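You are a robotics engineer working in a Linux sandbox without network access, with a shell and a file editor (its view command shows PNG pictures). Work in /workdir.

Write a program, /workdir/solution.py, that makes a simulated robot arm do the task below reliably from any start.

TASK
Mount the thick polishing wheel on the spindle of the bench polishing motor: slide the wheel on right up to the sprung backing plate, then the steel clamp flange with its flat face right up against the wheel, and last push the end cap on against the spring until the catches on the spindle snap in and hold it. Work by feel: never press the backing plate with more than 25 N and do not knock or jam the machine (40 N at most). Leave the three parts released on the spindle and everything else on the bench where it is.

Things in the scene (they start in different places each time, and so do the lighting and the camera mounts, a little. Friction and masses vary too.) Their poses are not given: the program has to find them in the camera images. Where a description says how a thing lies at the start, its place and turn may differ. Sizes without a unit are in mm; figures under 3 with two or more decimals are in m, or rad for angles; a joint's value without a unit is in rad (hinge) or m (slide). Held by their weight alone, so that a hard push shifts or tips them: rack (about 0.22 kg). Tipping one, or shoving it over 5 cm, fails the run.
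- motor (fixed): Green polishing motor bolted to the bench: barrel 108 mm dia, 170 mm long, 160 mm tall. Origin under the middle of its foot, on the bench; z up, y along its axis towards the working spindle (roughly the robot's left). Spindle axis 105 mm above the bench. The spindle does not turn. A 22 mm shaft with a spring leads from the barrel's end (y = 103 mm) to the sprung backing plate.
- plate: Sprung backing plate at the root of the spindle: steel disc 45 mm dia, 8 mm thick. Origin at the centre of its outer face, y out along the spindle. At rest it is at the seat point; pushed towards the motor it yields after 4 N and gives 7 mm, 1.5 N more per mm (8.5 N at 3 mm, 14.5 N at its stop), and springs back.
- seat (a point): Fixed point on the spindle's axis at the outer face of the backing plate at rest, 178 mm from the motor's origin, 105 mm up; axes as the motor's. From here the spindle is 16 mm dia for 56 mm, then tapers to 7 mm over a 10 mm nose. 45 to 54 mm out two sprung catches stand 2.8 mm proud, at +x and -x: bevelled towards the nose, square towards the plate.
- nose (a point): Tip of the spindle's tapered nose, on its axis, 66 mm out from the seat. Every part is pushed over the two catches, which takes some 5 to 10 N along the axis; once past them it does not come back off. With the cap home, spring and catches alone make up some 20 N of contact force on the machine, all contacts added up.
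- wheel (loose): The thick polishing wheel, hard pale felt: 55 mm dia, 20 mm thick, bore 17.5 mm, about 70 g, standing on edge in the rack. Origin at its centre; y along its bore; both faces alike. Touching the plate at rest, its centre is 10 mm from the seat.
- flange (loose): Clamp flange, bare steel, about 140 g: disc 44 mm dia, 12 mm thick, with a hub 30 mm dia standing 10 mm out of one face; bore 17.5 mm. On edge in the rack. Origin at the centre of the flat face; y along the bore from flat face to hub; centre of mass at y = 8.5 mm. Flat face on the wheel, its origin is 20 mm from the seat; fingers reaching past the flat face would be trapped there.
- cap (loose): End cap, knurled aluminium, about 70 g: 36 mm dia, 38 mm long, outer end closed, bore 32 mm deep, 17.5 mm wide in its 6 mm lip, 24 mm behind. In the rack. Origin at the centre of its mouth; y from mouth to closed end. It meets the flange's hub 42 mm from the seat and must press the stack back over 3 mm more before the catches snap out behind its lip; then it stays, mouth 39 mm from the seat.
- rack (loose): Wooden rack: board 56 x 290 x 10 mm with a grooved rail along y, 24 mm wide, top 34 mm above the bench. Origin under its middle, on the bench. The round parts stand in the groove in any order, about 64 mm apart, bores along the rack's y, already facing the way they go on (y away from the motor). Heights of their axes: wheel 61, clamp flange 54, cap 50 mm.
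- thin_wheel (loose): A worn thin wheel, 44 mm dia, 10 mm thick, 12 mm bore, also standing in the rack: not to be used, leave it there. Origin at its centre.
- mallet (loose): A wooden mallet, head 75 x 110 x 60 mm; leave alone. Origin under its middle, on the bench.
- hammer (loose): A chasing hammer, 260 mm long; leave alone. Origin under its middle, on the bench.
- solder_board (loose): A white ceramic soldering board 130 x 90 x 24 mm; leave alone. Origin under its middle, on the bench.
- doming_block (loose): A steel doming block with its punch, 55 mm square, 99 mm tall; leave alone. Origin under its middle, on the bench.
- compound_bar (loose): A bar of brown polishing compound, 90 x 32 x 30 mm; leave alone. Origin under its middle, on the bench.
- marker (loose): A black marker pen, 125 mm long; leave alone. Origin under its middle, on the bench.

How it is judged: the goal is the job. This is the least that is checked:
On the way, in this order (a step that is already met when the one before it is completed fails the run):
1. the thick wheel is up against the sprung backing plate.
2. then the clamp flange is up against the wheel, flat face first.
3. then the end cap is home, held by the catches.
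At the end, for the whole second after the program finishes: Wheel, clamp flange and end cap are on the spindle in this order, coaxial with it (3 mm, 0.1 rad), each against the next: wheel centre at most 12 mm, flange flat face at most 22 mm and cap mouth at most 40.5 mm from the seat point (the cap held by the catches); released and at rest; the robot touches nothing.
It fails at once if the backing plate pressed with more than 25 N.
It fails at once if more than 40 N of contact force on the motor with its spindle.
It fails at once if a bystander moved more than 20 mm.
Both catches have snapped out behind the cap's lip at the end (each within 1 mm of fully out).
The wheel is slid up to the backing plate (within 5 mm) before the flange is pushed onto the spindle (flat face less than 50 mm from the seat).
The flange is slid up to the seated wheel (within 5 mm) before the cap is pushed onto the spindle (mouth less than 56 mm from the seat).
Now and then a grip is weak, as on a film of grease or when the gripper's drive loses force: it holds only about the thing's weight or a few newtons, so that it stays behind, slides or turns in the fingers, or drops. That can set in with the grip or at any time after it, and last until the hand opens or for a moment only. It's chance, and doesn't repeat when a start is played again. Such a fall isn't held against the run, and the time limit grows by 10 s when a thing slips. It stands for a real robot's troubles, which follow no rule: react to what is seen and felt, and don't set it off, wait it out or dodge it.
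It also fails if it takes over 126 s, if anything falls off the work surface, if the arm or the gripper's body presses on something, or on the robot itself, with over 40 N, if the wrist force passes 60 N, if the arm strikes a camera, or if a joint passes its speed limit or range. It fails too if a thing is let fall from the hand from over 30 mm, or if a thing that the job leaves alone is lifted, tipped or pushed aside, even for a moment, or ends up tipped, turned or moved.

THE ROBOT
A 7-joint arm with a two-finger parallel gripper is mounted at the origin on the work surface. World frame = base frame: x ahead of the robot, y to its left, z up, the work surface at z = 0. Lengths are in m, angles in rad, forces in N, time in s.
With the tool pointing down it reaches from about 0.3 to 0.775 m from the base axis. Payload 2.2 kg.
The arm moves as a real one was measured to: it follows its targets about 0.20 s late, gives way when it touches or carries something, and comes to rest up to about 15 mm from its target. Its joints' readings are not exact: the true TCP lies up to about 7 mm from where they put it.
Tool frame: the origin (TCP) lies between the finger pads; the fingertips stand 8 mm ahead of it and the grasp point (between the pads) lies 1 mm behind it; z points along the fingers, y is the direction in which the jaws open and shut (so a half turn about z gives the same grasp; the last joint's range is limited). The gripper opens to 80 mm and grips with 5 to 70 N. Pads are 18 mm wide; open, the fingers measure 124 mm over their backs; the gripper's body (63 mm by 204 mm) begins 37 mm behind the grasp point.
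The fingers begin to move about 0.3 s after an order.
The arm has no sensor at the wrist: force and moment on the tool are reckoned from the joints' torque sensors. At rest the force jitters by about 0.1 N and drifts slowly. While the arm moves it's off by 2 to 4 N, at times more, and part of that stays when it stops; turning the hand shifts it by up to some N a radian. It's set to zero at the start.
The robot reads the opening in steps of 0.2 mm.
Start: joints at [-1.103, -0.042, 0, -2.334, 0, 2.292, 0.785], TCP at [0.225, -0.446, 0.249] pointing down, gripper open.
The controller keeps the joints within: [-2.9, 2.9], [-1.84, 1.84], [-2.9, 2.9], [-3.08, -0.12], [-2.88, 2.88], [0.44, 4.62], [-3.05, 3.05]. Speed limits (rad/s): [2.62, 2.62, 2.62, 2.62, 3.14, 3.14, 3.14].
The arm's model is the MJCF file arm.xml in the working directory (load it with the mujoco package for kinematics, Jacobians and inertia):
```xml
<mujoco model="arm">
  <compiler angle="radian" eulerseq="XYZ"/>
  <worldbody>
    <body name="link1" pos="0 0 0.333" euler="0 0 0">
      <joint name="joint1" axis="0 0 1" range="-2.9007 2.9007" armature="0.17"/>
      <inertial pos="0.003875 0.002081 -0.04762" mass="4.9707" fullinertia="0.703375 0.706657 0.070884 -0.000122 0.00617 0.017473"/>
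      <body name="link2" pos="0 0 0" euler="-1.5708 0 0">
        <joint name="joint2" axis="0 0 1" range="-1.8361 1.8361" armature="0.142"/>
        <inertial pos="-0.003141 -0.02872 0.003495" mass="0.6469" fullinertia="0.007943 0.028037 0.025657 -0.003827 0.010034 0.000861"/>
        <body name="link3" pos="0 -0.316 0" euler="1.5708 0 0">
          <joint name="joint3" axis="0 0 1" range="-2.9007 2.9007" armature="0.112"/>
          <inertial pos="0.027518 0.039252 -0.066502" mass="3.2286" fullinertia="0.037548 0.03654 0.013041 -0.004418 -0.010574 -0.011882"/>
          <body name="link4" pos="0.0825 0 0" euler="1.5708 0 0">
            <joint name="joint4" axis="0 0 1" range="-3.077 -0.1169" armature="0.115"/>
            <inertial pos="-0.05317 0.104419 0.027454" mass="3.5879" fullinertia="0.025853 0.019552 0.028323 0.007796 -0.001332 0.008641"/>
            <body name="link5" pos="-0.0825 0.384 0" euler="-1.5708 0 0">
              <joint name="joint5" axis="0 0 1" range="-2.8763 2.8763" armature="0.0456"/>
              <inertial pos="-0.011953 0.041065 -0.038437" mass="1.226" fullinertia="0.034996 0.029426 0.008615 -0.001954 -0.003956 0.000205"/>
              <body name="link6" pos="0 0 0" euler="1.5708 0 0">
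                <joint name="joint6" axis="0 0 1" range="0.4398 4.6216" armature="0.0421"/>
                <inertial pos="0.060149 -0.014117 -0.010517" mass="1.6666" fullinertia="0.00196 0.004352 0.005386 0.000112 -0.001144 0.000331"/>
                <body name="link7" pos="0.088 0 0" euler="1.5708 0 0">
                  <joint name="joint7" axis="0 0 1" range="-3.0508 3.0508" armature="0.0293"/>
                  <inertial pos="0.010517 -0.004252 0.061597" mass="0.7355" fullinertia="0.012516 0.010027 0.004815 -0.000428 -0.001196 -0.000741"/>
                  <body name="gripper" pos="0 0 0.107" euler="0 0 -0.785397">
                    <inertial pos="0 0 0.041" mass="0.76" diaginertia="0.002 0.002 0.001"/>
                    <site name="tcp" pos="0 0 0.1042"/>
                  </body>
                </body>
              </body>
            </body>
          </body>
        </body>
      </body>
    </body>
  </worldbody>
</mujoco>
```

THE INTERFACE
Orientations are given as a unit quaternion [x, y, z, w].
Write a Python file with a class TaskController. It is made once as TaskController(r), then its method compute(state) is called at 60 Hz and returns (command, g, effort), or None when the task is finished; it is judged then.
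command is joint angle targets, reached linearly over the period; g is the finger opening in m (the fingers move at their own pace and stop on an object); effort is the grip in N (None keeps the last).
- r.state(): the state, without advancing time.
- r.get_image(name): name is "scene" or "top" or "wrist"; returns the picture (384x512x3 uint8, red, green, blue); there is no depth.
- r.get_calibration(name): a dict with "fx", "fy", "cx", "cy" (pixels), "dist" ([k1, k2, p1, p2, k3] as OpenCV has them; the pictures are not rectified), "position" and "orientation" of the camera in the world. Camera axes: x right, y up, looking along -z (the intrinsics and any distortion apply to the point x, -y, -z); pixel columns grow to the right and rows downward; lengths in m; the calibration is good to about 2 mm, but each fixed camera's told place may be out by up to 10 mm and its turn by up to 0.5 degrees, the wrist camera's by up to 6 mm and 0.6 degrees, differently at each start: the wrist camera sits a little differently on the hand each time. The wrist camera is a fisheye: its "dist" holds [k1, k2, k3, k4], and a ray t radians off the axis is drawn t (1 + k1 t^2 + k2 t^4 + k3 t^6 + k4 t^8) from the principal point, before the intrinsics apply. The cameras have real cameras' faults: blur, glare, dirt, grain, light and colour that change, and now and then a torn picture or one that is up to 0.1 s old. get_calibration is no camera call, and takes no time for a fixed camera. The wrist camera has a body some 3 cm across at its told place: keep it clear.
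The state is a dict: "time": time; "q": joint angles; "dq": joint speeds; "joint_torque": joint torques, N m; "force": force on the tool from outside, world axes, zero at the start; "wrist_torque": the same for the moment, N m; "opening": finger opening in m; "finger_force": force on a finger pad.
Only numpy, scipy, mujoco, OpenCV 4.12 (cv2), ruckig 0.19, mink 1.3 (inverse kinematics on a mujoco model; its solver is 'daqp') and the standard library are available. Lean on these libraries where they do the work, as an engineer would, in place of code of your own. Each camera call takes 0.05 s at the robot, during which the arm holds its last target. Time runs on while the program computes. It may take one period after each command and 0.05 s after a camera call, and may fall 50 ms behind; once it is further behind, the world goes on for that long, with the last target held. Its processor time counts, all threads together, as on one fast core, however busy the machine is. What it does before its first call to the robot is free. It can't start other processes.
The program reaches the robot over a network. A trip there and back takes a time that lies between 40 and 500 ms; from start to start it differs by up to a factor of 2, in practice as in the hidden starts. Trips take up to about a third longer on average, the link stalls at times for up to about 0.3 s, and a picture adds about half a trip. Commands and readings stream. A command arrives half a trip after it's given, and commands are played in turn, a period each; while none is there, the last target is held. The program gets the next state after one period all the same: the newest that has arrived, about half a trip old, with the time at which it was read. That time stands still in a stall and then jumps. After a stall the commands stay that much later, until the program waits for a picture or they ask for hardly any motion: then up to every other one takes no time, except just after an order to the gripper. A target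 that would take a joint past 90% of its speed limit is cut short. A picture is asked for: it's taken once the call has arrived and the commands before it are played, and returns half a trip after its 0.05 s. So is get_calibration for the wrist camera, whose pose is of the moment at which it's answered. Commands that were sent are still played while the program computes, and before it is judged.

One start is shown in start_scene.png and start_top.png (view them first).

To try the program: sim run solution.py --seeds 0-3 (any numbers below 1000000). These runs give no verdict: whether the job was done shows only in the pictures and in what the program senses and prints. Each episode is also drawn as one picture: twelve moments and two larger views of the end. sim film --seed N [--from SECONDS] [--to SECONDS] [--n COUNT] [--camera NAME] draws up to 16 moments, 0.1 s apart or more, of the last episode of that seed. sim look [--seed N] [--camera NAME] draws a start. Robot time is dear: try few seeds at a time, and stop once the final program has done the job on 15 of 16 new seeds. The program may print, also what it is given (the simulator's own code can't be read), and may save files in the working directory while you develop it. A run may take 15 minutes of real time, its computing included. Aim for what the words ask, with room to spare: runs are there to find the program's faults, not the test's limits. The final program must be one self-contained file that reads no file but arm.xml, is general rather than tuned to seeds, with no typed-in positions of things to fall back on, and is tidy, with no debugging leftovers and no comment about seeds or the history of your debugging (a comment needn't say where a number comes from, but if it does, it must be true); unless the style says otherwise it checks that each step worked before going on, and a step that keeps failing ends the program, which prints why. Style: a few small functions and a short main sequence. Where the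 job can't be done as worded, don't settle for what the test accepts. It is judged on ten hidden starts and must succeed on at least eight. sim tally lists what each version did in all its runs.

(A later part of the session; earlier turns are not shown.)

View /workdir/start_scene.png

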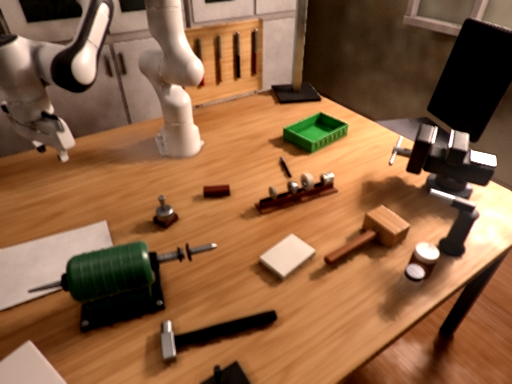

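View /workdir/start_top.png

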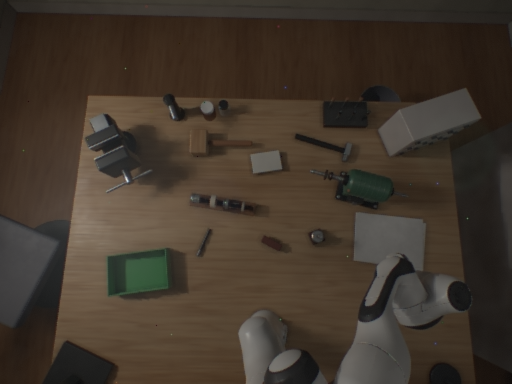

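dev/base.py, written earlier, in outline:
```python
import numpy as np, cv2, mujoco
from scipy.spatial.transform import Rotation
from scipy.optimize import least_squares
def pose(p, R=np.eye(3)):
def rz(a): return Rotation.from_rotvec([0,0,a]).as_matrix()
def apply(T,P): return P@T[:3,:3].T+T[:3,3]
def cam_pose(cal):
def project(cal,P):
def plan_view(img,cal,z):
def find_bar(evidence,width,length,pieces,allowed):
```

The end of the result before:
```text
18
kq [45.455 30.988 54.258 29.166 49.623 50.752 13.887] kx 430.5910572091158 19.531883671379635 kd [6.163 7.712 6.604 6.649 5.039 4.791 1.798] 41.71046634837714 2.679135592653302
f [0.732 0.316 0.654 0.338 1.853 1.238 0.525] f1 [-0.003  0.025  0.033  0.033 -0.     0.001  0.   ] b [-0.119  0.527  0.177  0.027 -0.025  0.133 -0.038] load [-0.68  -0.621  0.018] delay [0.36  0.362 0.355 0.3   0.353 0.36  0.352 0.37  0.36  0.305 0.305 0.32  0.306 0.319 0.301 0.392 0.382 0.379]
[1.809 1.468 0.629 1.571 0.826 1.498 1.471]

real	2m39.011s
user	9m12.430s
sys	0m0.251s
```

```bash
cd /workdir; cat > dev/d5.py <<'E'
import sys; sys.path.insert(0,'dev')
from base import *
import pickle,glob
np.set_printoptions(linewidth=200,precision=2,suppress=True)
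m=mujoco.MjModel.from_xml_path('arm.xml'); d=mujoco.MjData(m); J=np.zeros((6,7)); rows=[]
for f in sorted(glob.glob('data/p[12]_*')):
    D=pickle.load(open(f,'rb')); L=D['log']; t=np.array([l['time'] for l in L])
    for s in D['shots'][1:]:
        i=np.searchsorted(t,s['st']['time']-.15)-1; q=s['st']['q']; d.qpos[:]=q; mujoco.mj_forward(m,d); mujoco.mj_jacSite(m,d,J[:3],J[3:],0)
        K=np.diag([40,30,50,25,35,25,10])+J.T@np.diag([400]*3+[15]*3)@J
        dq=q-L[i-3]['q']; rows.append((K@(L[i]['cmd']-q),np.sign(dq)*(abs(dq)>.0015),d.qfrc_bias.copy()))
T,S,G=map(np.array,zip(*rows))
for j in range(7):
    print(j+1)
    for sg in (1,-1):
        k=S[:,j]==sg; o=np.argsort(abs(G[k,j])); print('  ',sg,T[k,j][o],'\n      g',G[k,j][o].round(0))
E
python dev/d5.py
```

```text
1
   1 [1.48 0.79 1.41 0.67 1.37 1.56 1.38 1.51] 
      g [0. 0. 0. 0. 0. 0. 0. 0.]
   -1 [ 0.03 -0.04  0.2  -0.08 -0.07] 
      g [0. 0. 0. 0. 0.]
2
   1 [-1.06 -1.   -1.18 -0.35 -0.17 -0.56 -0.12 -0.19 -0.17 -0.46 -0.17 -0.01 -0.59 -0.64 -1.48 -0.57 -0.32 -1.44] 
      g [-29. -33. -34. -37. -38. -39. -40. -41. -42. -42. -42. -42. -42. -43. -43. -43. -44. -44.]
   -1 [-1.95 -2.2  -2.12 -1.92 -2.28 -2.29 -2.36] 
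      g [-22. -35. -37. -38. -39. -40. -40.]
3
   1 [0.26 0.27 0.13 0.19 0.39] 
      g [ 0.  0.  0. -2. -6.]
   -1 [-0.23 -0.38 -0.21 -0.17 -0.25 -0.28 -0.24 -0.35 -0.5  -0.65 -0.85 -1.13] 
      g [  0.   0.  -1.  -2.  -2.  -2.  -2.  -3.  -6.  -7. -11. -13.]
4
   1 [2.15 2.07 2.15 1.68 2.11 1.86 2.04 2.1  1.79 1.74 1.7  1.74 1.76] 
      g [18. 18. 19. 19. 19. 19. 19. 19. 20. 20. 20. 20. 22.]
   -1 [-0.17 -0.18 -0.32 -0.17 -0.2  -0.22 -0.11] 
      g [17. 18. 18. 18. 19. 19. 19.]
5
   1 [1.28 1.32 1.3  1.29 1.31 1.33 1.34 1.34 1.36] 
      g [0. 0. 0. 0. 0. 0. 0. 0. 0.]
   -1 [-1.18 -1.2 ] 
      g [0. 0.]
6
   1 [1.19 1.19 1.18 1.19 0.88 0.9  0.89 0.9  1.18 0.89 1.14 0.87 1.13 1.16 1.13 1.08] 
      g [2. 2. 2. 2. 2. 2. 2. 2. 2. 2. 2. 2. 2. 2. 2. 2.]
   -1 [-0.14 -0.13 -0.13 -0.12 -0.12 -0.12] 
      g [2. 2. 2. 2. 2. 2.]
7
   1 [0.43 0.43] 
      g [0. 0.]
   -1 [-0.37 -0.37 -0.37 -0.37 -0.31 -0.28 -0.31 -0.23 -0.28] 
      g [-0. -0. -0.  0.  0.  0.  0.  0.  0.]
```

```bash
cd /workdir; cat > dev/v4.py <<'E'
import sys; sys.path.insert(0,'dev')
from base import *
import pickle,glob,itertools
Ds=[pickle.load(open(f,'rb')) for f in sorted(glob.glob('data/p2_*'))]
m=mujoco.MjModel.from_xml_path('arm.xml'); d=mujoco.MjData(m)
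def fk(q):
    d.qpos[:]=q; mujoco.mj_kinematics(m,d); return pose(d.site_xpos[0],d.site_xmat[0].reshape(3,3))
out=[]
for D in Ds[1:4]:
    s=D['shots'][0]; TC=np.linalg.inv(fk(s['st']['q']))@cam_pose(s['cal']); print(TC[:3,3]*1e3)
    img=np.median([x['img'] for x in D['shots']],0); img=(255*(img/255)**.6).astype('u1'); row=[]
    for sg,x0 in((-1,205),(1,308)):
        Z=14; im=cv2.resize(img[218:264,x0:x0+46],None,fx=Z,fy=Z,interpolation=cv2.INTER_CUBIC)
        C=np.array(list(itertools.product((-8.75,8.75),(sg*40.2,sg*48.2),(-10,8))))*MM
        uv=(project(s['cal'],apply(np.linalg.inv(TC),C))-[x0,218]+.5)*Z
        for a,b in itertools.combinations(range(8),2):
            if bin(a^b).count('1')==1: cv2.line(im,uv[a].astype(int),uv[b].astype(int),(255,0,0))
        row.append(im)
    out.append(np.hstack(row))
cv2.imwrite('pics/w.png',np.vstack(out)[...,::-1])
E
python dev/v4.py
```

View /workdir/pics/w.png

```text
[ 71.56828495 -19.84369193 -84.29006701]
[ 71.57349166 -19.84966773 -84.28775354]
[ 71.56772049 -19.83157917 -84.29816205]
```

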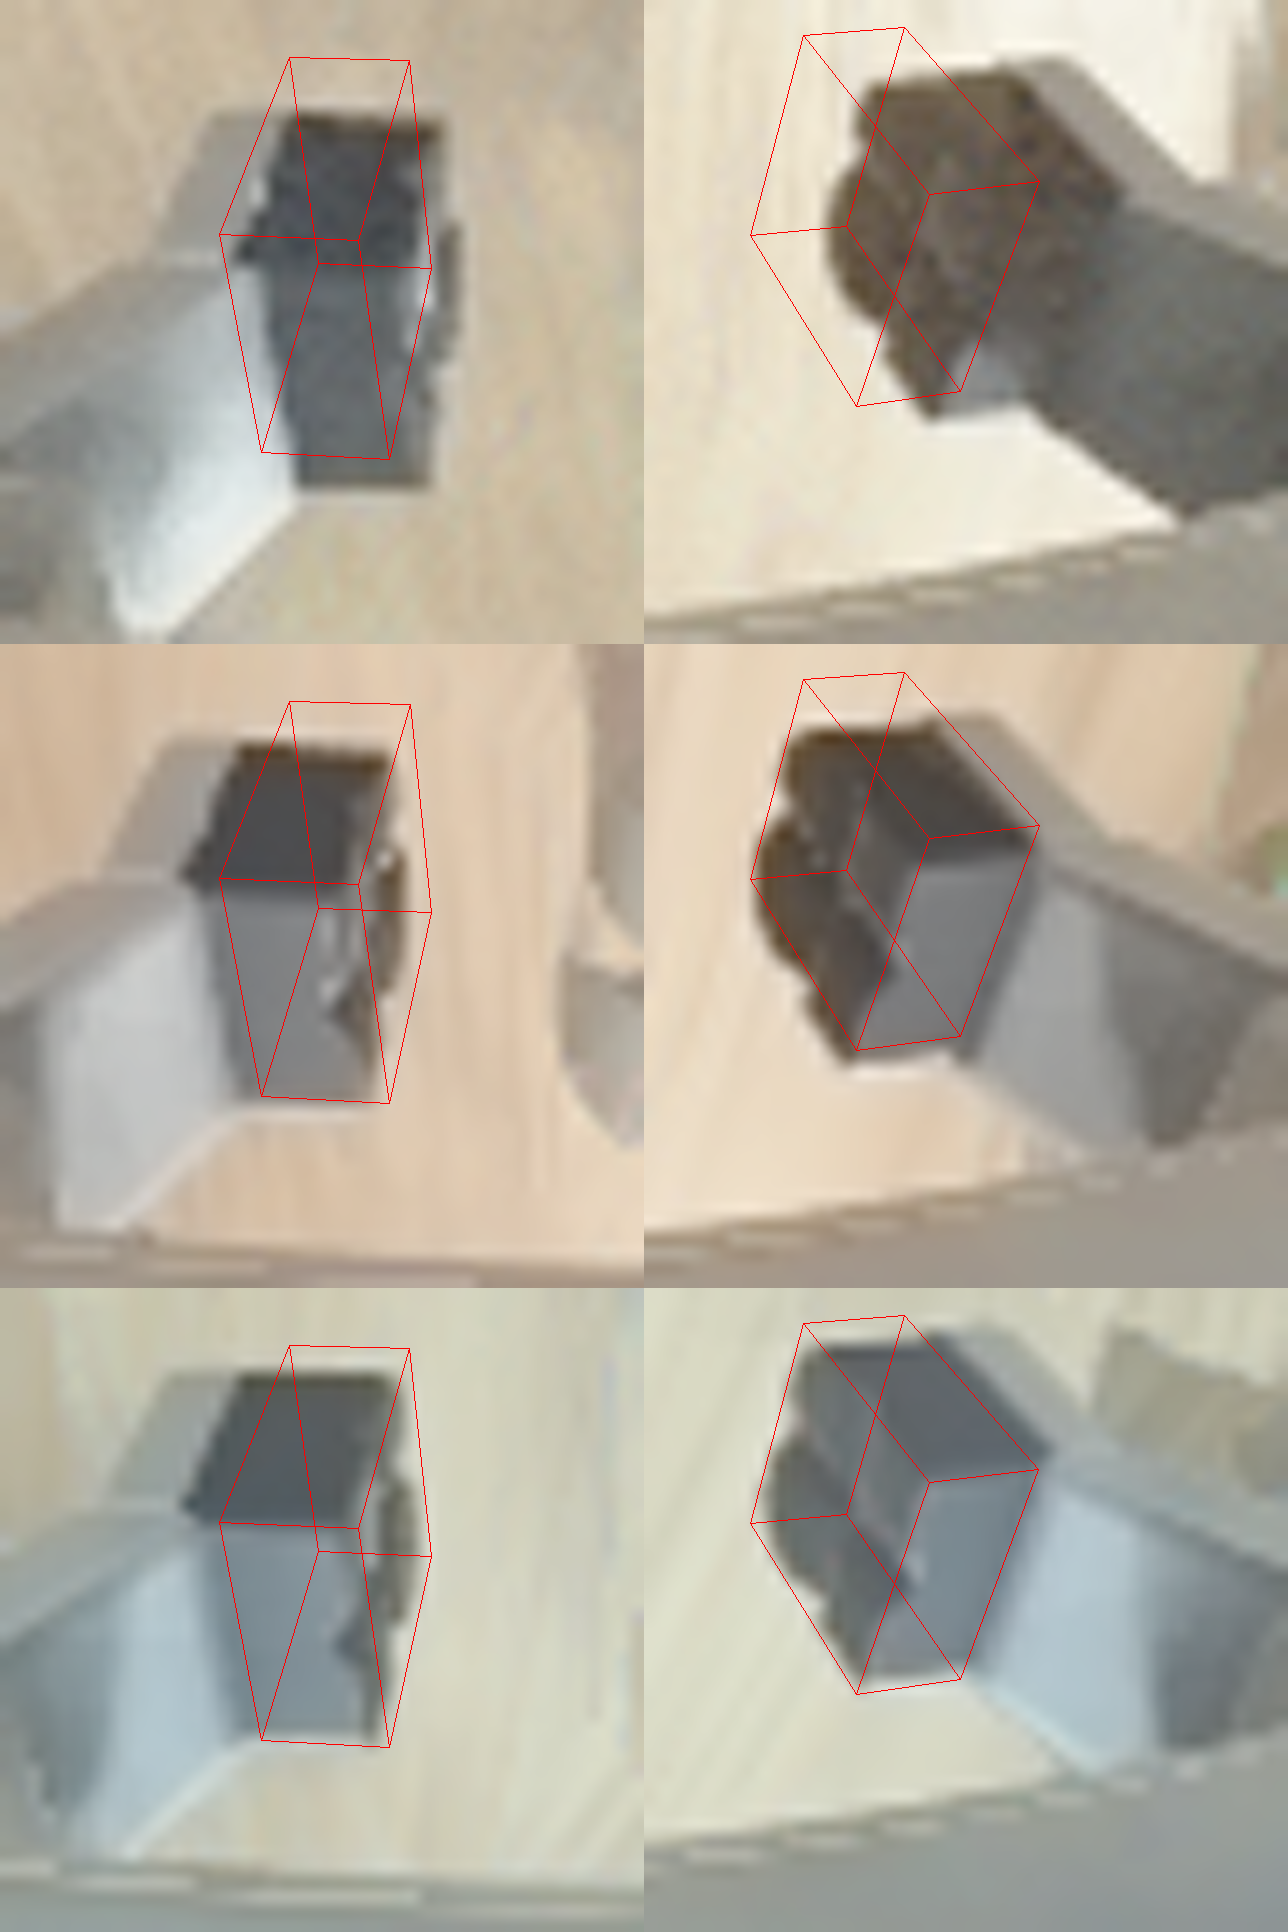

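```bash
cd /workdir; cat > dev/vis.py <<'E'
import itertools
from collections import namedtuple
from scipy.ndimage import maximum_filter1d
inv=np.linalg.inv
def offset(x=0.,y=0.,z=0.): return pose([x,y,z])
def twist(d): return pose(d[:3],Rotation.from_rotvec(d[3:]).as_matrix())

# Round things: profile of (y, radius) corners and rings drawn on the faces, in mm; y = 0 faces the motor.
Shape=namedtuple('Shape','profile rings')
WHEEL=Shape([(0,27.5),(20,27.5)],[(0,8.75),(20,8.75),(0,13.5),(20,13.5)])
FLANGE=Shape([(0,22),(12,22),(12,15),(22,15)],[(0,8.75),(22,8.75)])
CAP=Shape([(0,18),(38,18)],[(0,8.75)])
THIN=Shape([(0,22),(10,22)],[(0,6),(10,6)])
SPINDLE=Shape([(-8,22.5),(0,22.5),(0,8),(56,8),(66,3.5)],[])
HEIGHT=[.061,.054,.050,.054]

class Shot:
    def __init__(self,img,cal,hand,opening):
        self.img,self.cal,self.hand,self.opening=img,cal,hand,opening
        R,G,B=cv2.split(img.astype('f4')/np.median(img[60:260,150:360]).astype('f4'))
        self.colour=cv2.GaussianBlur(np.dstack([(R+G+B)/3,R-B,R-G]),(0,0),0.7)
        gx,gy=(cv2.Sobel(self.colour,-1,*d,scale=1/8) for d in((1,0),(0,1)))
        self.tensor=np.dstack([np.einsum('ijk,ijk->ij',a,b) for a,b in((gx,gx),(gx,gy),(gy,gy))])

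def sample(img,uv):
    return cv2.remap(img,uv.astype('f4'),None,cv2.INTER_LINEAR,borderMode=cv2.BORDER_REPLICATE)

def segment(a,b,step=1.5):
    a,b=np.array(a,float),np.array(b,float); n=max(2,int(np.linalg.norm(b-a)/step))
    return a+np.outer((np.arange(n)+.5)/n,b-a),np.tile((b-a)/np.linalg.norm(b-a),(n,1))

def outline(shape,eye):
    eye=eye/MM; edges=[]
    corners=[c for c in shape.profile if c!=(56,8) and c!=(0,8)]
    for y,r in corners+shape.rings:
        a=np.linspace(0,2*np.pi,int(r*3),endpoint=False); c,s=np.cos(a),np.sin(a)
        edges.append((np.c_[r*c,y+0*a,r*s],np.c_[-s,0*a,c]))
    for (y0,r0),(y1,r1) in zip(shape.profile,shape.profile[1:]):
        if y1>y0:
            c=(r0+(r1-r0)/(y1-y0)*(eye[1]-y0))/np.hypot(eye[0],eye[2])
            if abs(c)<1:
                for a in np.arctan2(eye[2],eye[0])+np.array([1,-1])*np.arccos(c):
                    edges.append(segment([r0*np.cos(a),y0,r0*np.sin(a)],[r1*np.cos(a),y1,r1*np.sin(a)]))
    P,T=map(np.vstack,zip(*edges))
    ray=eye-P; ray/=np.linalg.norm(ray,axis=1)[:,None]
    Q=P[:,None]+ray[:,None]*np.geomspace(1.5,70,16)[:,None]
    ys,rs=np.array(shape.profile).T
    seen=~(np.hypot(Q[...,0],Q[...,2])<np.interp(Q[...,1],ys,rs,0,0)-.15).any(1)
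    return P[seen]*MM,T[seen]

TIP=[8.75,1.3,9.8,-10,8.]
def fingertips(opening):
    w,a,b,z0,z1=TIP; edges=[]; a+=opening/2/MM; b+=opening/2/MM
    for s in(1,-1):
        edges+=[segment([w,s*a,z1],[w,s*b,z1],1),segment([w,s*b,z0],[w,s*b,z1],1),segment([-w,s*a,z0],[-w,s*b,z0],1),
                segment([w,s*a,z1],[w-5,s*a,z1],1),segment([-w,s*a,z0],[-w,s*a,z0+7],1)]
    P,T=map(np.vstack,zip(*edges)); return P*MM,T

def behind_hand(P,eye,opening):
    """P and eye in the tool frame."""
    ray=eye-P; hidden=np.zeros(len(P),bool); h=opening/2/MM
    boxes=[([-33,-102,-100],[27,102,-37])]
    for s in(1,-1):
        for lo,hi in(([-10,h-.5,-11],[10,h+15,9]),([-11,h+8,-40],[11,h+27,-9])):
            boxes.append(np.sort(np.array([lo,hi])*[1,s,1],axis=0))
    for box in np.array(boxes)*MM:
        t=(box[:,None]-P)/ray
        hidden|=np.maximum(t.min(0).max(1),0)<np.minimum(t.max(0).min(1),1)
    return hidden

def draw(shot,mount,shape,T):
    """Pixels, edge normals and pixel Jacobians of the shape at pose T (tool frame)."""
    C=inv(mount)@T
    if shape is None: P,tan=fingertips(shot.opening)
    else:
        P,tan=outline(shape,inv(C)[:3,3]); k=~behind_hand(apply(T,P),mount[:3,3],shot.opening); P,tan=P[k],tan[k]
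    e=1e-5; U=project(shot.cal,apply(C,P[:,None]+np.r_[np.zeros((1,3)),np.eye(3)*e]))
    uv=U[:,0]; A=(U[:,1:]-U[:,:1])/e
    t=np.einsum('nk,nkj->nj',tan,A); length=np.linalg.norm(t,axis=1)
    n=t[:,::-1]*[1,-1]/length[:,None]
    J=np.concatenate([A,np.cross(P[:,:,None],A,axis=1)],1)
    return uv,n,J,length

def edge_strength(shot,uv,n):
    S=sample(shot.tensor,uv); a,b=n.T.astype('f4')
    across=S[...,0]*a*a+2*S[...,1]*a*b+S[...,2]*b*b
    g=np.sqrt(abs(across))-np.sqrt(abs(S[...,0]+S[...,2]-across)); g=np.maximum(g,0)
    return g/(g+0.04)

def scores(shot,mount,shape,T,steps):
    uv,n,J,w=draw(shot,mount,shape,T)
    if len(uv)<10: return np.zeros(len(steps))
    moved=uv+(steps@J.transpose(1,0,2).reshape(6,-1)).reshape(len(steps),-1,2)
    return edge_strength(shot,moved,n)@w/w.sum()

def grid(*ranges):
    return np.array(np.meshgrid(*[np.linspace(-r,r,n) for r,n in ranges],indexing='ij')).reshape(len(ranges),-1).T

def refine(views,mount,shape,T,sigma,prior=None):
    """views: (shot, frame) with frame mapping T's reference frame to the tool frame."""
    prior=T if prior is None else prior
    s=np.arange(-4,4.1,.25)
    for width in(2.,1.5,1.,1.,.7,.7):
        D=inv(T)@prior; d=np.r_[D[:3,3],Rotation.from_matrix(D[:3,:3]).as_rotvec()]
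        H=np.diag(1/np.square(sigma)); g=H@d
        for shot,F in views:
            uv,n,J,length=draw(shot,mount,shape,F@T)
            if len(uv)<10: continue
            line=uv[:,None]+s[:,None]*n[:,None]
            e=np.linalg.norm(sample(shot.colour,line+n[:,None]*.5)-sample(shot.colour,line-n[:,None]*.5),axis=2)
            peak=(e[:,1:-1]>=e[:,:-2])&(e[:,1:-1]>e[:,2:])
            merit=peak*e[:,1:-1]/(e[:,1:-1]+.1)*np.exp(-.5*(s[1:-1]/width)**2)
            i=np.arange(len(uv)); k=merit.argmax(1); a,b,c=e[i,k],e[i,k+1],e[i,k+2]
            r=s[k+1]+.25*np.clip((c-a)/(2*(2*b-a-c)+1e-9),-1,1)
            w=merit[i,k]*length/length.max(); A=np.einsum('nkj,nj->nk',J,n)
            H+=(A.T*w)@A; g+=(A.T*w)@r
        T=T@twist(np.linalg.solve(H,g))
    return T,np.mean([scores(shot,mount,shape,F@T,np.zeros((1,6)))[0] for shot,F in views])

def locate(views,mount,shape,T,ranges,sigma,keep=3):
    steps=grid(*ranges)
    s=sum(scores(shot,mount,shape,F@T,steps) for shot,F in views)
    fits=[]
    for _ in range(keep):
        d=steps[s.argmax()]; s[np.linalg.norm(steps[:,:3]-d[:3],axis=1)<3*MM]=0
        fits.append(refine(views,mount,shape,T@twist(d),sigma,T))
    return max(fits,key=lambda f:f[1])
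Z=(0,1)
def calibrate(shots,mount):
    T,q=locate([(s,np.eye(4)) for s in shots],mount,None,np.eye(4),[(.007,15)]*3+[Z]*3,[.004]*3+[.005]*3)
    return inv(T)@mount,q

def find_parts(shot,mount,rack):
    shapes=[WHEEL,FLANGE,CAP,THIN]; F=inv(shot.hand)@rack
    xs=np.arange(-30,31,1.5)*MM; ys=np.arange(-150,150,1.)*MM+.5*MM; zs=[-4*MM,4*MM]
    steps=grid((.03,41),(.0095,20),(.004,2),Z,Z,Z)
    S=np.array([np.hstack([scores(shot,mount,sh,F@offset(0,y-sh.profile[-1][0]/2*MM,h),steps).reshape(41,20,2).max(2)
        for y in np.arange(-140,141,20)*MM]) for sh,h in zip(shapes,HEIGHT)])
    top=np.stack(np.broadcast_arrays(xs[:,None],ys,.072),-1)
    c=sample(cv2.blur(shot.colour,(3,3)),project(shot.cal,apply(inv(mount)@F,top)))
    warm=np.clip(c[...,1]/c[...,0],-.3,.5)
    S+=WARM*np.array([1,-1,-1,1])[:,None,None]*warm
    lines=grid((.024,33),(.16,33)); col=np.clip(np.round((lines[:,:1]+lines[:,1:]*ys-xs[0])/1.5/MM),0,40).astype(int)
    L=S[:,col,np.arange(len(ys))]; M=maximum_filter1d(L,17,axis=2); res=[]
    for order in itertools.permutations(range(4)):
        total=sum(M[k,:,64*i:64*i+108] for k,i in enumerate(order))
        l,y=np.unravel_index(total.argmax(),total.shape); res.append((total[l,y],order,l,y))
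    res.sort(reverse=True); _,order,l,y0=res[0]; out=[]
    for k,i in enumerate(order):
        a=max(y0+64*i-8,0); y=ys[a+L[k,l,a:a+17].argmax()]
        T=rack@pose([lines[l,0]+lines[l,1]*y,y-shapes[k].profile[-1][0]/2*MM,HEIGHT[k]],rz(-lines[l,1]))
        out.append(refine([(shot,inv(shot.hand))],mount,shapes[k],T,[.005,.005,.004,.01,.01,.02]))
    return out,order,res[0][0]-res[1][0]
WARM=.3
E
cat > dev/off.py <<'E'
import sys,pickle,glob,time; sys.path.insert(0,'dev')
exec(open('dev/base.py').read()); exec(open('dev/vis.py').read())
np.set_printoptions(linewidth=200,precision=2,suppress=True)
m=mujoco.MjModel.from_xml_path('arm.xml'); d=mujoco.MjData(m)
def fk(q):
    d.qpos[:]=q; mujoco.mj_kinematics(m,d); return pose(d.site_xpos[0],d.site_xmat[0].reshape(3,3))
def load(f):
    D=pickle.load(open(f,'rb')); S=[Shot(s['img'],s['cal'],fk(s['st']['q']),s['st']['opening']) for s in D['shots']]
    return D,S,inv(S[0].hand)@cam_pose(S[0].cal)
def show(shot,mount,items,box=(190,50,340,275),Z=3):
    x0,y0,x1,y1=box; im=cv2.resize(shot.img[y0:y1,x0:x1],None,fx=Z,fy=Z,interpolation=cv2.INTER_CUBIC)
    for sh,T in items:
        for p in (draw(shot,mount,sh,T)[0]-[x0,y0]+.5)*Z-.5: cv2.circle(im,np.round(p).astype(int),1,(255,0,0),-1)
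    return im
def v6(T): return np.r_[T[:3,3],Rotation.from_matrix(T[:3,:3]).as_rotvec()]*1e3
E
cat > dev/t1.py <<'E'
exec(open('dev/off.py').read())
r1=[];r2=[]
for f in sorted(glob.glob('data/p2_*')):
    D,S,m0=load(f); t=time.process_time()
    mount,q=calibrate(S[:2],m0); print('cal',v6(mount@inv(m0)),q,time.process_time()-t,'| others',v6(calibrate(S[2:],m0)[0]@inv(m0)))
    mo,k,_,_=survey(D['fixed']); T0=pose([*mo[1],.105],rz(mo[2]))@offset(0,.178); t=time.process_time()
    T,q=locate([(S[1],inv(S[1].hand))],mount,SPINDLE,T0,[(.024,25),(.024,17),(.008,5),Z,Z,(.12,5)],[.02,.02,.005,.012,.01,.1])
    print('  spindle',v6(inv(T0)@T),q,time.process_time()-t); r1.append(show(S[1],mount,[(None,np.eye(4)),(SPINDLE,inv(S[1].hand)@T)],Z=2))
    K=pose([*k[1],0],rz(k[2]))
    for s in S[2:4]:
        t=time.process_time(); P,order,margin=find_parts(s,mount,K); print('  ',order,margin,time.process_time()-t)
        for T,q in P: print('      ',v6(inv(K)@T),round(q,2))
        if s is S[2]: r2.append(show(s,mount,[(sh,inv(s.hand)@T) for sh,(T,q) in zip([WHEEL,FLANGE,CAP,THIN],P)],Z=2))
cv2.imwrite('pics/w.png',np.vstack([np.hstack(r1),np.hstack(r2)])[...,::-1])
E
OMP_NUM_THREADS=1 python dev/t1.py
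```

View /workdir/pics/w.png

```text
cal [ 3.08 -3.68  0.78 -0.75  0.34 -0.07] 0.5667928535448925 0.076047635 | others [ 3.28 -3.59  1.18 -2.05  0.68  3.13]
  spindle [ 17.71   0.76   5.56  -3.31  -0.02 -66.85] 0.513902791445814 0.232481771
   (2, 3, 0, 1) 0.08299748303248511 0.7681445039999999
       [-1.12 45.2  62.42 -5.69 -0.17 66.03] 0.49
       [ -4.84 118.2   55.41  -3.68  -0.11  59.21] 0.45
       [  6.84 -80.23  53.17   1.68   0.05  67.55] 0.29
       [  3.47 -19.63  54.06  -0.49  -0.01  59.56] 0.56
   (2, 3, 0, 1) 0.1689069481159402 0.7424019049999999
       [-2.17 46.02 62.43 -5.95 -0.18 69.07] 0.52
       [ -5.59 118.18  56.98  -4.48  -0.14  61.03] 0.48
       [  6.5  -75.15  52.63   0.09   0.    58.23] 0.39
       [  2.74 -19.47  55.    -3.11  -0.09  61.13] 0.49
cal [-0.21 -3.42  2.72 -0.58 -0.14  0.76] 0.5953961646998285 0.07359950499999979 | others [ 0.2  -3.21  4.42 -5.4   0.78  7.14]
  spindle [ 23.57  -6.27   4.95   4.92  -0.   -89.06] 0.4933120330885375 0.23300671000000017
   (2, 0, 3, 1) 0.2873174518998294 0.6669015689999997
       [-7.83 35.44 61.72 -1.61 -0.05 64.39] 0.52
       [  0.66 -84.61  56.2   -5.12  -0.15  56.09] 0.46
       [-13.2  111.82  46.53  -5.87  -0.18  50.2 ] 0.55
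       [ -3.77 -19.17  53.81   0.81   0.02  58.08] 0.55
   (2, 0, 3, 1) 0.33795089960650215 0.5419620059999994
       [-7.37 35.37 63.32 -0.87 -0.03 64.56] 0.51
       [  0.44 -83.63  58.07  -5.56  -0.17  58.64] 0.45
       [-11.64 105.88  52.4    3.15   0.09  53.56] 0.43
       [ -3.87 -19.41  55.01  -0.53  -0.02  61.55] 0.59
cal [ 1.73  1.08  0.16 -0.44  0.26  1.8 ] 0.6221149054449006 0.07645080100000001 | others [ 1.8   1.02 -0.19  1.36  0.11  0.8 ]
  spindle [ 5.04 -9.62  4.78 -0.59  0.    7.38] 0.5746799884768924 0.17160152300000053
   (3, 0, 1, 2) 0.2523276552901623 0.6701956830000002
       [  5.73 130.65  62.5   -2.4    0.1  -81.9 ] 0.68
       [-11.12 -50.9   55.35  -1.83   0.07 -79.33] 0.42
       [ -5.04  10.91  50.2   -0.62   0.02 -82.55] 0.7
       [  0.74  75.27  54.41  -2.2    0.09 -84.72] 0.6
   (3, 0, 1, 2) 0.3274176070348309 0.8505370489999997
       [  5.89 131.48  63.27  -1.49   0.06 -80.85] 0.69
       [-10.49 -50.38  57.29  -3.54   0.14 -78.34] 0.42
       [ -4.97  11.26  52.68  -0.27   0.01 -85.12] 0.69
       [  0.72  75.29  56.24  -3.31   0.13 -81.33] 0.63
cal [-0.34  0.26 -0.09 -0.94  0.18  0.97] 0.595214111036884 0.04415764099999997 | others [-0.09 -0.03 -0.52 -0.87  0.05  1.76]
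  spindle [ 23.7   -8.23   5.71  -0.73   0.01 -19.18] 0.5190341191934773 0.16638768400000004
   (0, 3, 2, 1) 0.08497488740821546 0.5356149840000004
       [  1.38 -42.21  62.31   5.72  -0.11 -30.97] 0.59
       [  7.53 140.28  57.27  -1.16   0.02 -39.45] 0.38
       [  2.96  62.86  53.43   1.77  -0.04 -33.64] 0.49
       [  2.63  24.99  54.1    0.21  -0.   -40.08] 0.2
   (0, 3, 2, 1) 0.03563272315725463 0.5322822540000001
       [  1.   -42.29  62.99   0.68  -0.01 -34.26] 0.51
       [  8.07 135.61  50.61  -0.9    0.02 -42.7 ] 0.37
       [  4.45  65.19  51.12   1.07  -0.02 -34.31] 0.47
       [  3.57  25.37  53.72   0.05  -0.   -39.74] 0.26
cal [ 0.4  -3.79  0.02 -0.02  0.07 -0.18] 0.58380199542643 0.05903612399999858 | others [ 0.38 -3.79 -0.21 -0.1   0.3  -0.37]
  spindle [  5.71 -12.02   6.76  -0.41  -0.   -28.94] 0.5527962849155106 0.13965889000000153
   (3, 1, 0, 2) 0.23593412013349302 0.731103856999999
       [  2.76 102.9   63.    -5.04   0.02  -7.41] 0.63
       [  1.72 -16.51  53.88  -6.89   0.03  -7.5 ] 0.4
       [  1.95 -84.35  55.17  -3.91   0.02  -5.2 ] 0.4
       [ 2.95 42.52 55.3  -3.73  0.02 -6.92] 0.5
   (3, 1, 0, 2) 0.2411309726462516 0.7494148410000001
       [  2.5  103.44  64.61  -5.25   0.02  -7.52] 0.68
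       [  1.6  -15.63  56.29  -3.     0.02  -5.01] 0.44
       [  2.03 -86.91  53.23   0.13  -0.    -5.86] 0.35
       [ 1.53 43.42 55.19 -3.83  0.02 -5.41] 0.37
cal [ 3.92  2.19 -4.61 -2.02 -0.03  1.89] 0.6237974544096718 0.06713936799999942 | others [ 3.94  2.3  -4.81 -3.59 -0.    3.83]
  spindle [ 20.39 -23.46  -3.43  -1.63  -0.01 -89.12] 0.31033113602732665 0.21507752400000157
   (3, 2, 0, 1) 0.3311236541382683 0.767664933999999
       [  4.24 121.08  62.45  -4.9    0.03 -10.35] 0.69
       [  3.39  66.62  54.76  -6.58   0.03 -10.69] 0.45
       [  1.73 -63.51  53.6   -4.2    0.02  -4.63] 0.54
       [ 2.66 -4.66 56.07 -5.99  0.03 -9.98] 0.71
   (3, 2, 0, 1) 0.3105135569621118 0.5508654779999986
       [  4.01 121.53  63.96  -3.46   0.02 -10.23] 0.72
       [ 2.76 67.5  55.44 -8.72  0.04 -1.94] 0.48
       [  2.3  -64.52  51.98   1.21  -0.01 -12.26] 0.57
       [  2.86  -4.97  56.41  -1.5    0.01 -13.47] 0.48
```

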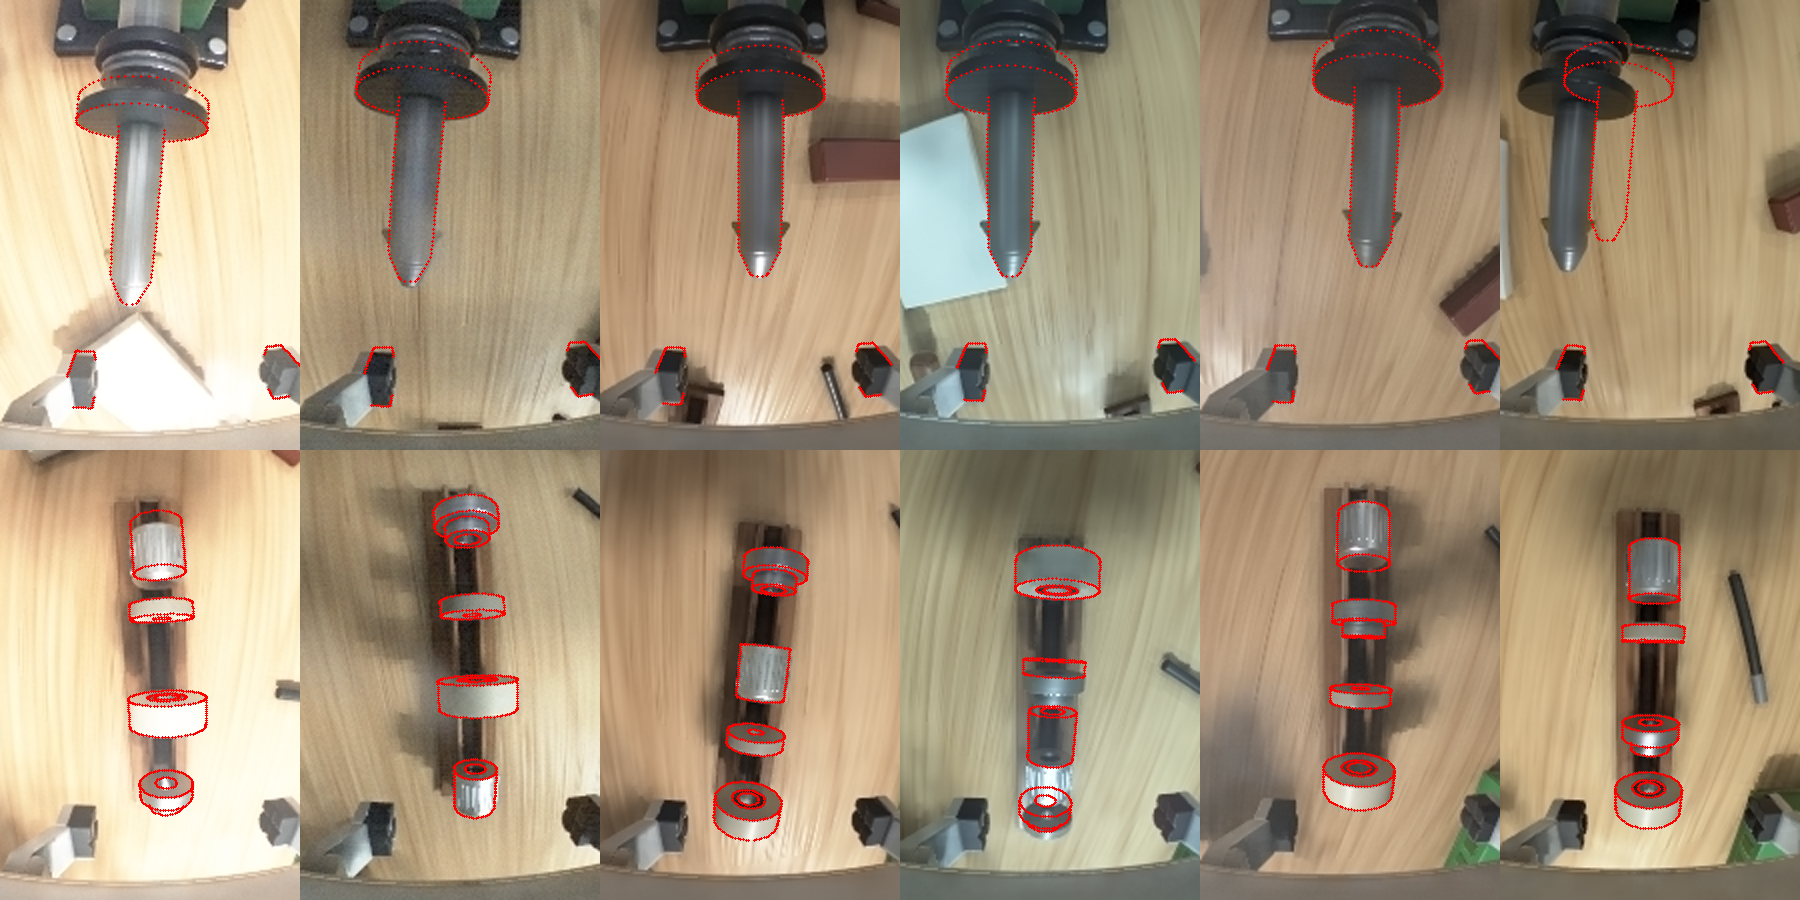

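```bash
cd /workdir; cat > dev/t2.py <<'E'
exec(open('dev/off.py').read())
Ds=[load(f) for f in sorted(glob.glob('data/p2_*'))]
def crop(i,k,x,y,w=76,h=60):
    im=Ds[i][1][k].img[y:y+h,x:x+w]; im=(255*(im/im.max())**.8).astype('u1'); return cv2.resize(im,None,fx=6,fy=6,interpolation=cv2.INTER_CUBIC)
cv2.imwrite('pics/w.png',np.vstack([np.hstack([crop(0,1,224,72),crop(2,1,232,65),crop(2,1,232,140),crop(0,1,220,155)]),
 np.hstack([crop(2,3,230,125),crop(5,3,230,65),crop(1,3,245,200),crop(3,3,228,205)]),np.hstack([crop(2,3,240,65),crop(4,3,230,90),crop(5,3,228,175),crop(2,3,228,205)])])[...,::-1])
# fingertip dimensions
ms=[calibrate(S,m0)[0] for D,S,m0 in Ds]
def total():
    r=[refine([(s,np.eye(4)) for s in S],mo,None,np.eye(4),[.004]*3+[.001]*3) for (D,S,m0),mo in zip(Ds,ms)]
    return np.mean([q for T,q in r]),np.array([v6(inv(T)@mo@inv(m0))[:3] for (T,q),mo,(D,S,m0) in zip(r,ms,Ds)])
for it in range(2):
  for i in range(4):
    v0=TIP[i]; sc=[]
    for dv in np.arange(-1.5,1.6,.25): TIP[i]=v0+dv; sc.append(total()[0])
    TIP[i]=v0+np.arange(-1.5,1.6,.25)[np.argmax(sc)]; print(i,np.round(np.array(sc)*100,1),TIP)
print(total())
E
OMP_NUM_THREADS=1 python dev/t2.py
```

View /workdir/pics/w.png

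```text
0 [58.7 60.1 61.4 62.  61.8 60.9 58.8 56.4 54.5 52.6 50.9 48.9 47. ] [np.float64(8.0), 1.3, 9.8, -10, 8.0]
1 [66.6 66.5 66.3 65.9 65.1 63.4 62.  60.2 58.  55.  53.3 52.  50.8] [np.float64(8.0), np.float64(-0.19999999999999996), 9.8, -10, 8.0]
2 [60.6 62.  63.5 64.6 65.3 66.  66.6 67.2 67.7 67.9 68.  67.7 67. ] [np.float64(8.0), np.float64(-0.19999999999999996), np.float64(10.8), -10, 8.0]
3 [59.7 61.2 62.5 64.  65.6 67.  68.  69.  69.7 70.3 70.7 71.2 71.6] [np.float64(8.0), np.float64(-0.19999999999999996), np.float64(10.8), np.float64(-8.5), 8.0]
0 [64.3 67.  68.9 70.3 71.2 71.6 71.6 71.1 70.1 68.6 66.8 64.4 61.3] [np.float64(7.75), np.float64(-0.19999999999999996), np.float64(10.8), np.float64(-8.5), 8.0]
1 [62.6 64.2 66.1 68.2 69.8 70.9 71.6 72.1 72.2 72.1 71.7 70.8 69.3] [np.float64(7.75), np.float64(0.30000000000000004), np.float64(10.8), np.float64(-8.5), 8.0]
2 [68.9 69.9 70.7 71.4 72.  72.2 72.2 72.2 71.8 71.4 70.9 70.3 69.4] [np.float64(7.75), np.float64(0.30000000000000004), np.float64(10.8), np.float64(-8.5), 8.0]
3 [69.4 70.2 70.8 71.2 71.6 72.1 72.2 72.3 72.4 72.4 72.3 72.  71.6] [np.float64(7.75), np.float64(0.30000000000000004), np.float64(10.8), np.float64(-7.75), 8.0]
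(np.float64(0.7242336825767645), array([[ 3.1 , -3.62,  2.83],
       [-0.03, -3.12,  5.12],
       [ 1.61,  1.11,  2.3 ],
       [-0.47,  0.3 ,  2.54],
       [ 0.2 , -3.75,  2.69],
       [ 3.89,  2.31, -2.14]]))
```

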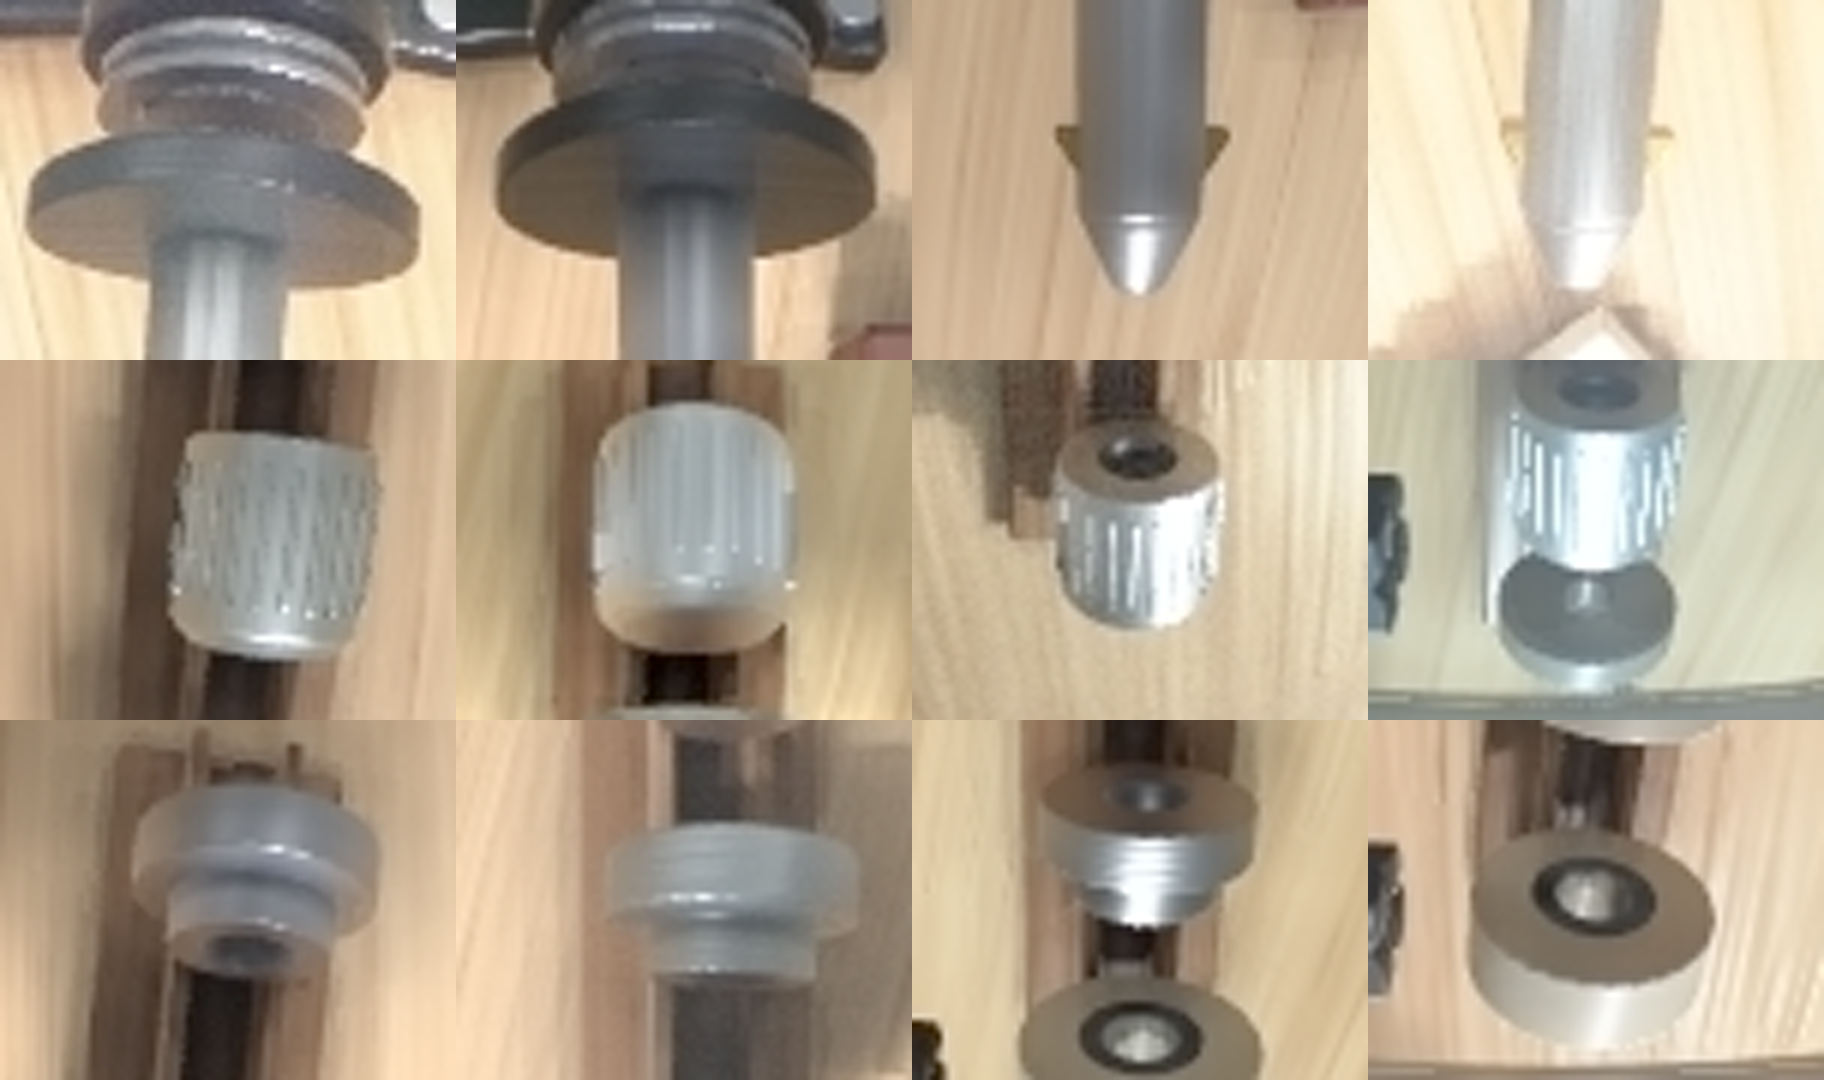

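```bash
cd /workdir; python - <<'E'
s=open('dev/vis.py').read()
s=s.replace("TIP=[8.75,1.3,9.8,-10,8.]","TIP=[8.,.5,10.3,-9,8.]").replace("[.004]*3+[.005]*3","[.004]*3+[.001]*3")
s=s.replace("(-8,22.5),(0,22.5)","(-4,22.5),(0,22.5)").replace("CAP=Shape([(0,18),(38,18)]","CAP=Shape([(0,18),(35,18),(38,15)]")
s=s.replace("offset(0,y-sh.profile[-1][0]/2*MM,h)","offset(0,y-o,h)").replace("for sh,h in zip(shapes,HEIGHT)])","for sh,h,o in zip(shapes,HEIGHT,ORIGIN)])").replace("y-shapes[k].profile[-1][0]/2*MM","y-ORIGIN[k]")
s=s.replace("np.arange(-150,150,1.)","np.arange(-170,170,1.)").replace("np.arange(-140,141,20)","np.arange(-160,161,20)").replace("64*i+108","64*i+148")
s=s.replace("xs[:,None],ys,.072","xs[:,None],ys+.003,.072")
s+="ORIGIN=[.01,0,0,.005]\n"
open('dev/vis.py','w').write(s)
s=open('dev/t1.py').read().replace("(.024,25),(.024,17)","(.036,37),(.03,21)"); open('dev/t1.py','w').write(s)
E
cat > dev/t3.py <<'E'
exec(open('dev/off.py').read())
obs={k:[] for k in 'wfcts'}
for f in sorted(glob.glob('data/p2_*')):
    D,S,m0=load(f); mount,q=calibrate(S[:2],m0)
    mo,k,_,_=survey(D['fixed']); T0=pose([*mo[1],.105],rz(mo[2]))@offset(0,.178)
    T,q=locate([(S[1],inv(S[1].hand))],mount,SPINDLE,T0,[(.036,37),(.03,21),(.008,5),Z,Z,(.12,5)],[.02,.02,.005,.012,.01,.1]); print(v6(inv(T0)@T),q)
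    obs['s'].append((S[1],mount,T)); K=pose([*k[1],0],rz(k[2]))
    for s in S[2:4]:
        P,order,margin=find_parts(s,mount,K); print(order,round(margin,2),np.array([q for T,q in P]),np.diff(sorted([v6(inv(K)@T)[1]+o*1e3 for (T,q),o in zip(P,ORIGIN)])),np.array([T[2,3]-h for (T,q),h in zip(P,HEIGHT)])*1e3)
        for n,(T,q) in zip('wfct',P): obs[n].append((s,mount,T))
def scan(n,make,ps):
    ps=list(ps)
    for it in range(2):
      for i in range(len(ps)):
        vs=ps[i]+np.arange(-1.5,1.6,.5); sc=[]
        for v in vs:
            ps[i]=v; sc.append(np.mean([refine([(s,inv(s.hand))],mo,make(*ps),T,[.005,.005,.004,.01,.01,.02])[1] for s,mo,T in obs[n]]))
        ps[i]=vs[np.argmax(sc)]
        if it: print(n,i,np.array(sc)*100,np.array(ps))
scan('s',lambda a,b,c,e:Shape([(a,b),(0,b),(0,8),(56,8),(c,e)],[]),[-4,22.5,66,3.5])
scan('w',lambda a,b,c:Shape([(0,b),(c,b)],[(0,8.75),(c,8.75),(0,a),(c,a)]),[13.5,27.5,20])
scan('c',lambda a,b,c,e:Shape([(0,e),(a,e),(c,b)],[(0,8.75)]),[35,15,38,18])
scan('f',lambda a,b,c,e:Shape([(0,e),(a,e),(a,b),(c,b)],[(0,8.75),(c,8.75)]),[12,15,22,22])
E
OMP_NUM_THREADS=1 python dev/t3.py
```

```text
[ 17.64   0.78   4.37   0.6   -0.01 -67.4 ] 0.5940840844889729
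(2, 3, 0, 1) 0.23 [0.49 0.45 0.43 0.56] [56.91 69.57 63.23] [-0.08 -0.58  1.63 -0.56]
(2, 3, 0, 1) 0.26 [0.52 0.48 0.49 0.49] [56.84 70.18 62.46] [ 0.15  1.11  1.36 -0.43]
[ 23.91  -4.65   4.05   2.23  -0.03 -72.93] 0.5818492729496445
(2, 0, 3, 1) 0.24 [0.52 0.46 0.58 0.55] [70.25 59.37 64.4 ] [-0.74  0.95 -0.94 -1.13]
(2, 0, 3, 1) 0.28 [0.52 0.42 0.61 0.59] [71.17 58.97 65.58] [ 2.16  1.15  0.42 -0.6 ]
[ 5.31 -9.34  3.34  1.12  0.    9.52] 0.6200793059778685
(3, 0, 1, 2) 0.17 [0.67 0.42 0.71 0.6 ] [61.75 68.84 59.98] [ 0.69  0.37  2.83 -0.5 ]
(3, 0, 1, 2) 0.18 [0.69 0.42 0.69 0.63] [61.62 68.67 60.92] [1.15 2.   3.04 0.91]
[ 23.69  -8.07   4.12   0.04   0.   -17.89] 0.5535636616867785
(0, 1, 2, 3) 0.17 [0.59 0.47 0.51 0.68] [66.89 66.22 62.43] [-0.34 -1.47  0.39 -1.47]
(0, 1, 2, 3) 0.19 [0.51 0.51 0.52 0.4 ] [67.19 66.82 62.39] [ 1.49 -1.23  0.65  0.04]
[  5.58 -11.78   4.82  -2.2    0.   -28.86] 0.5688530776993466
(3, 1, 0, 2) 0.22 [0.63 0.4  0.39 0.5 ] [67.98 63.72 65.33] [ 0.52 -1.2   4.03  0.54]
(3, 1, 0, 2) 0.2 [0.68 0.45 0.41 0.37] [68.77 63.81 65.22] [1.61 0.82 3.9  0.32]
[ 35.77 -12.93   4.89  -0.78  -0.04 -95.21] 0.6511220981111888
(3, 2, 0, 1) 0.21 [0.69 0.45 0.5  0.71] [63.95 65.98 64.41] [-0.16 -0.6   1.87  1.25]
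(3, 2, 0, 1) 0.34 [0.72 0.48 0.55 0.48] [62.89 67.11 63.95] [ 1.39 -0.02  2.25  1.03]
s 0 [56.87 58.76 59.56 59.97 59.62 59.19 58.2 ] [-4.5 22.5 67.5  3. ]
s 1 [57.81 58.99 59.47 59.97 59.16 58.24 55.14] [-4.5 22.5 67.5  3. ]
s 2 [59.51 59.73 59.95 59.97 59.8  59.53 59.29] [-4.5 22.5 67.5  3. ]
s 3 [59.13 59.31 59.76 59.97 59.91 59.94 59.75] [-4.5 22.5 67.5  3. ]
w 0 [59.6  60.03 60.29 60.41 60.4  60.19 59.8 ] [14.  27.5 20. ]
w 1 [59.94 60.23 60.31 60.41 60.34 60.07 59.81] [14.  27.5 20. ]
w 2 [59.99 60.19 60.39 60.41 60.32 60.13 59.86] [14.  27.5 20. ]
c 0 [53.31 53.51 53.97 53.76 53.48 53.4  53.25] [34.5 14.5 38.  18.5]
c 1 [53.76 53.7  53.92 53.97 53.71 53.27 52.75] [34.5 14.5 38.  18.5]
c 2 [53.54 53.6  53.77 53.97 53.65 53.37 52.9 ] [34.5 14.5 38.  18.5]
c 3 [51.77 53.03 53.67 53.97 53.51 52.9  52.34] [34.5 14.5 38.  18.5]
f 0 [44.89 45.33 45.4  45.66 45.55 45.11 44.44] [12.  14.5 22.  21.5]
f 1 [44.65 45.24 45.63 45.66 45.55 45.1  44.42] [12.  14.5 22.  21.5]
f 2 [44.86 45.38 45.75 45.66 45.44 44.96 44.37] [12.  14.5 21.5 21.5]
f 3 [44.62 45.42 45.69 45.75 45.49 45.14 44.61] [12.  14.5 21.5 21.5]
```

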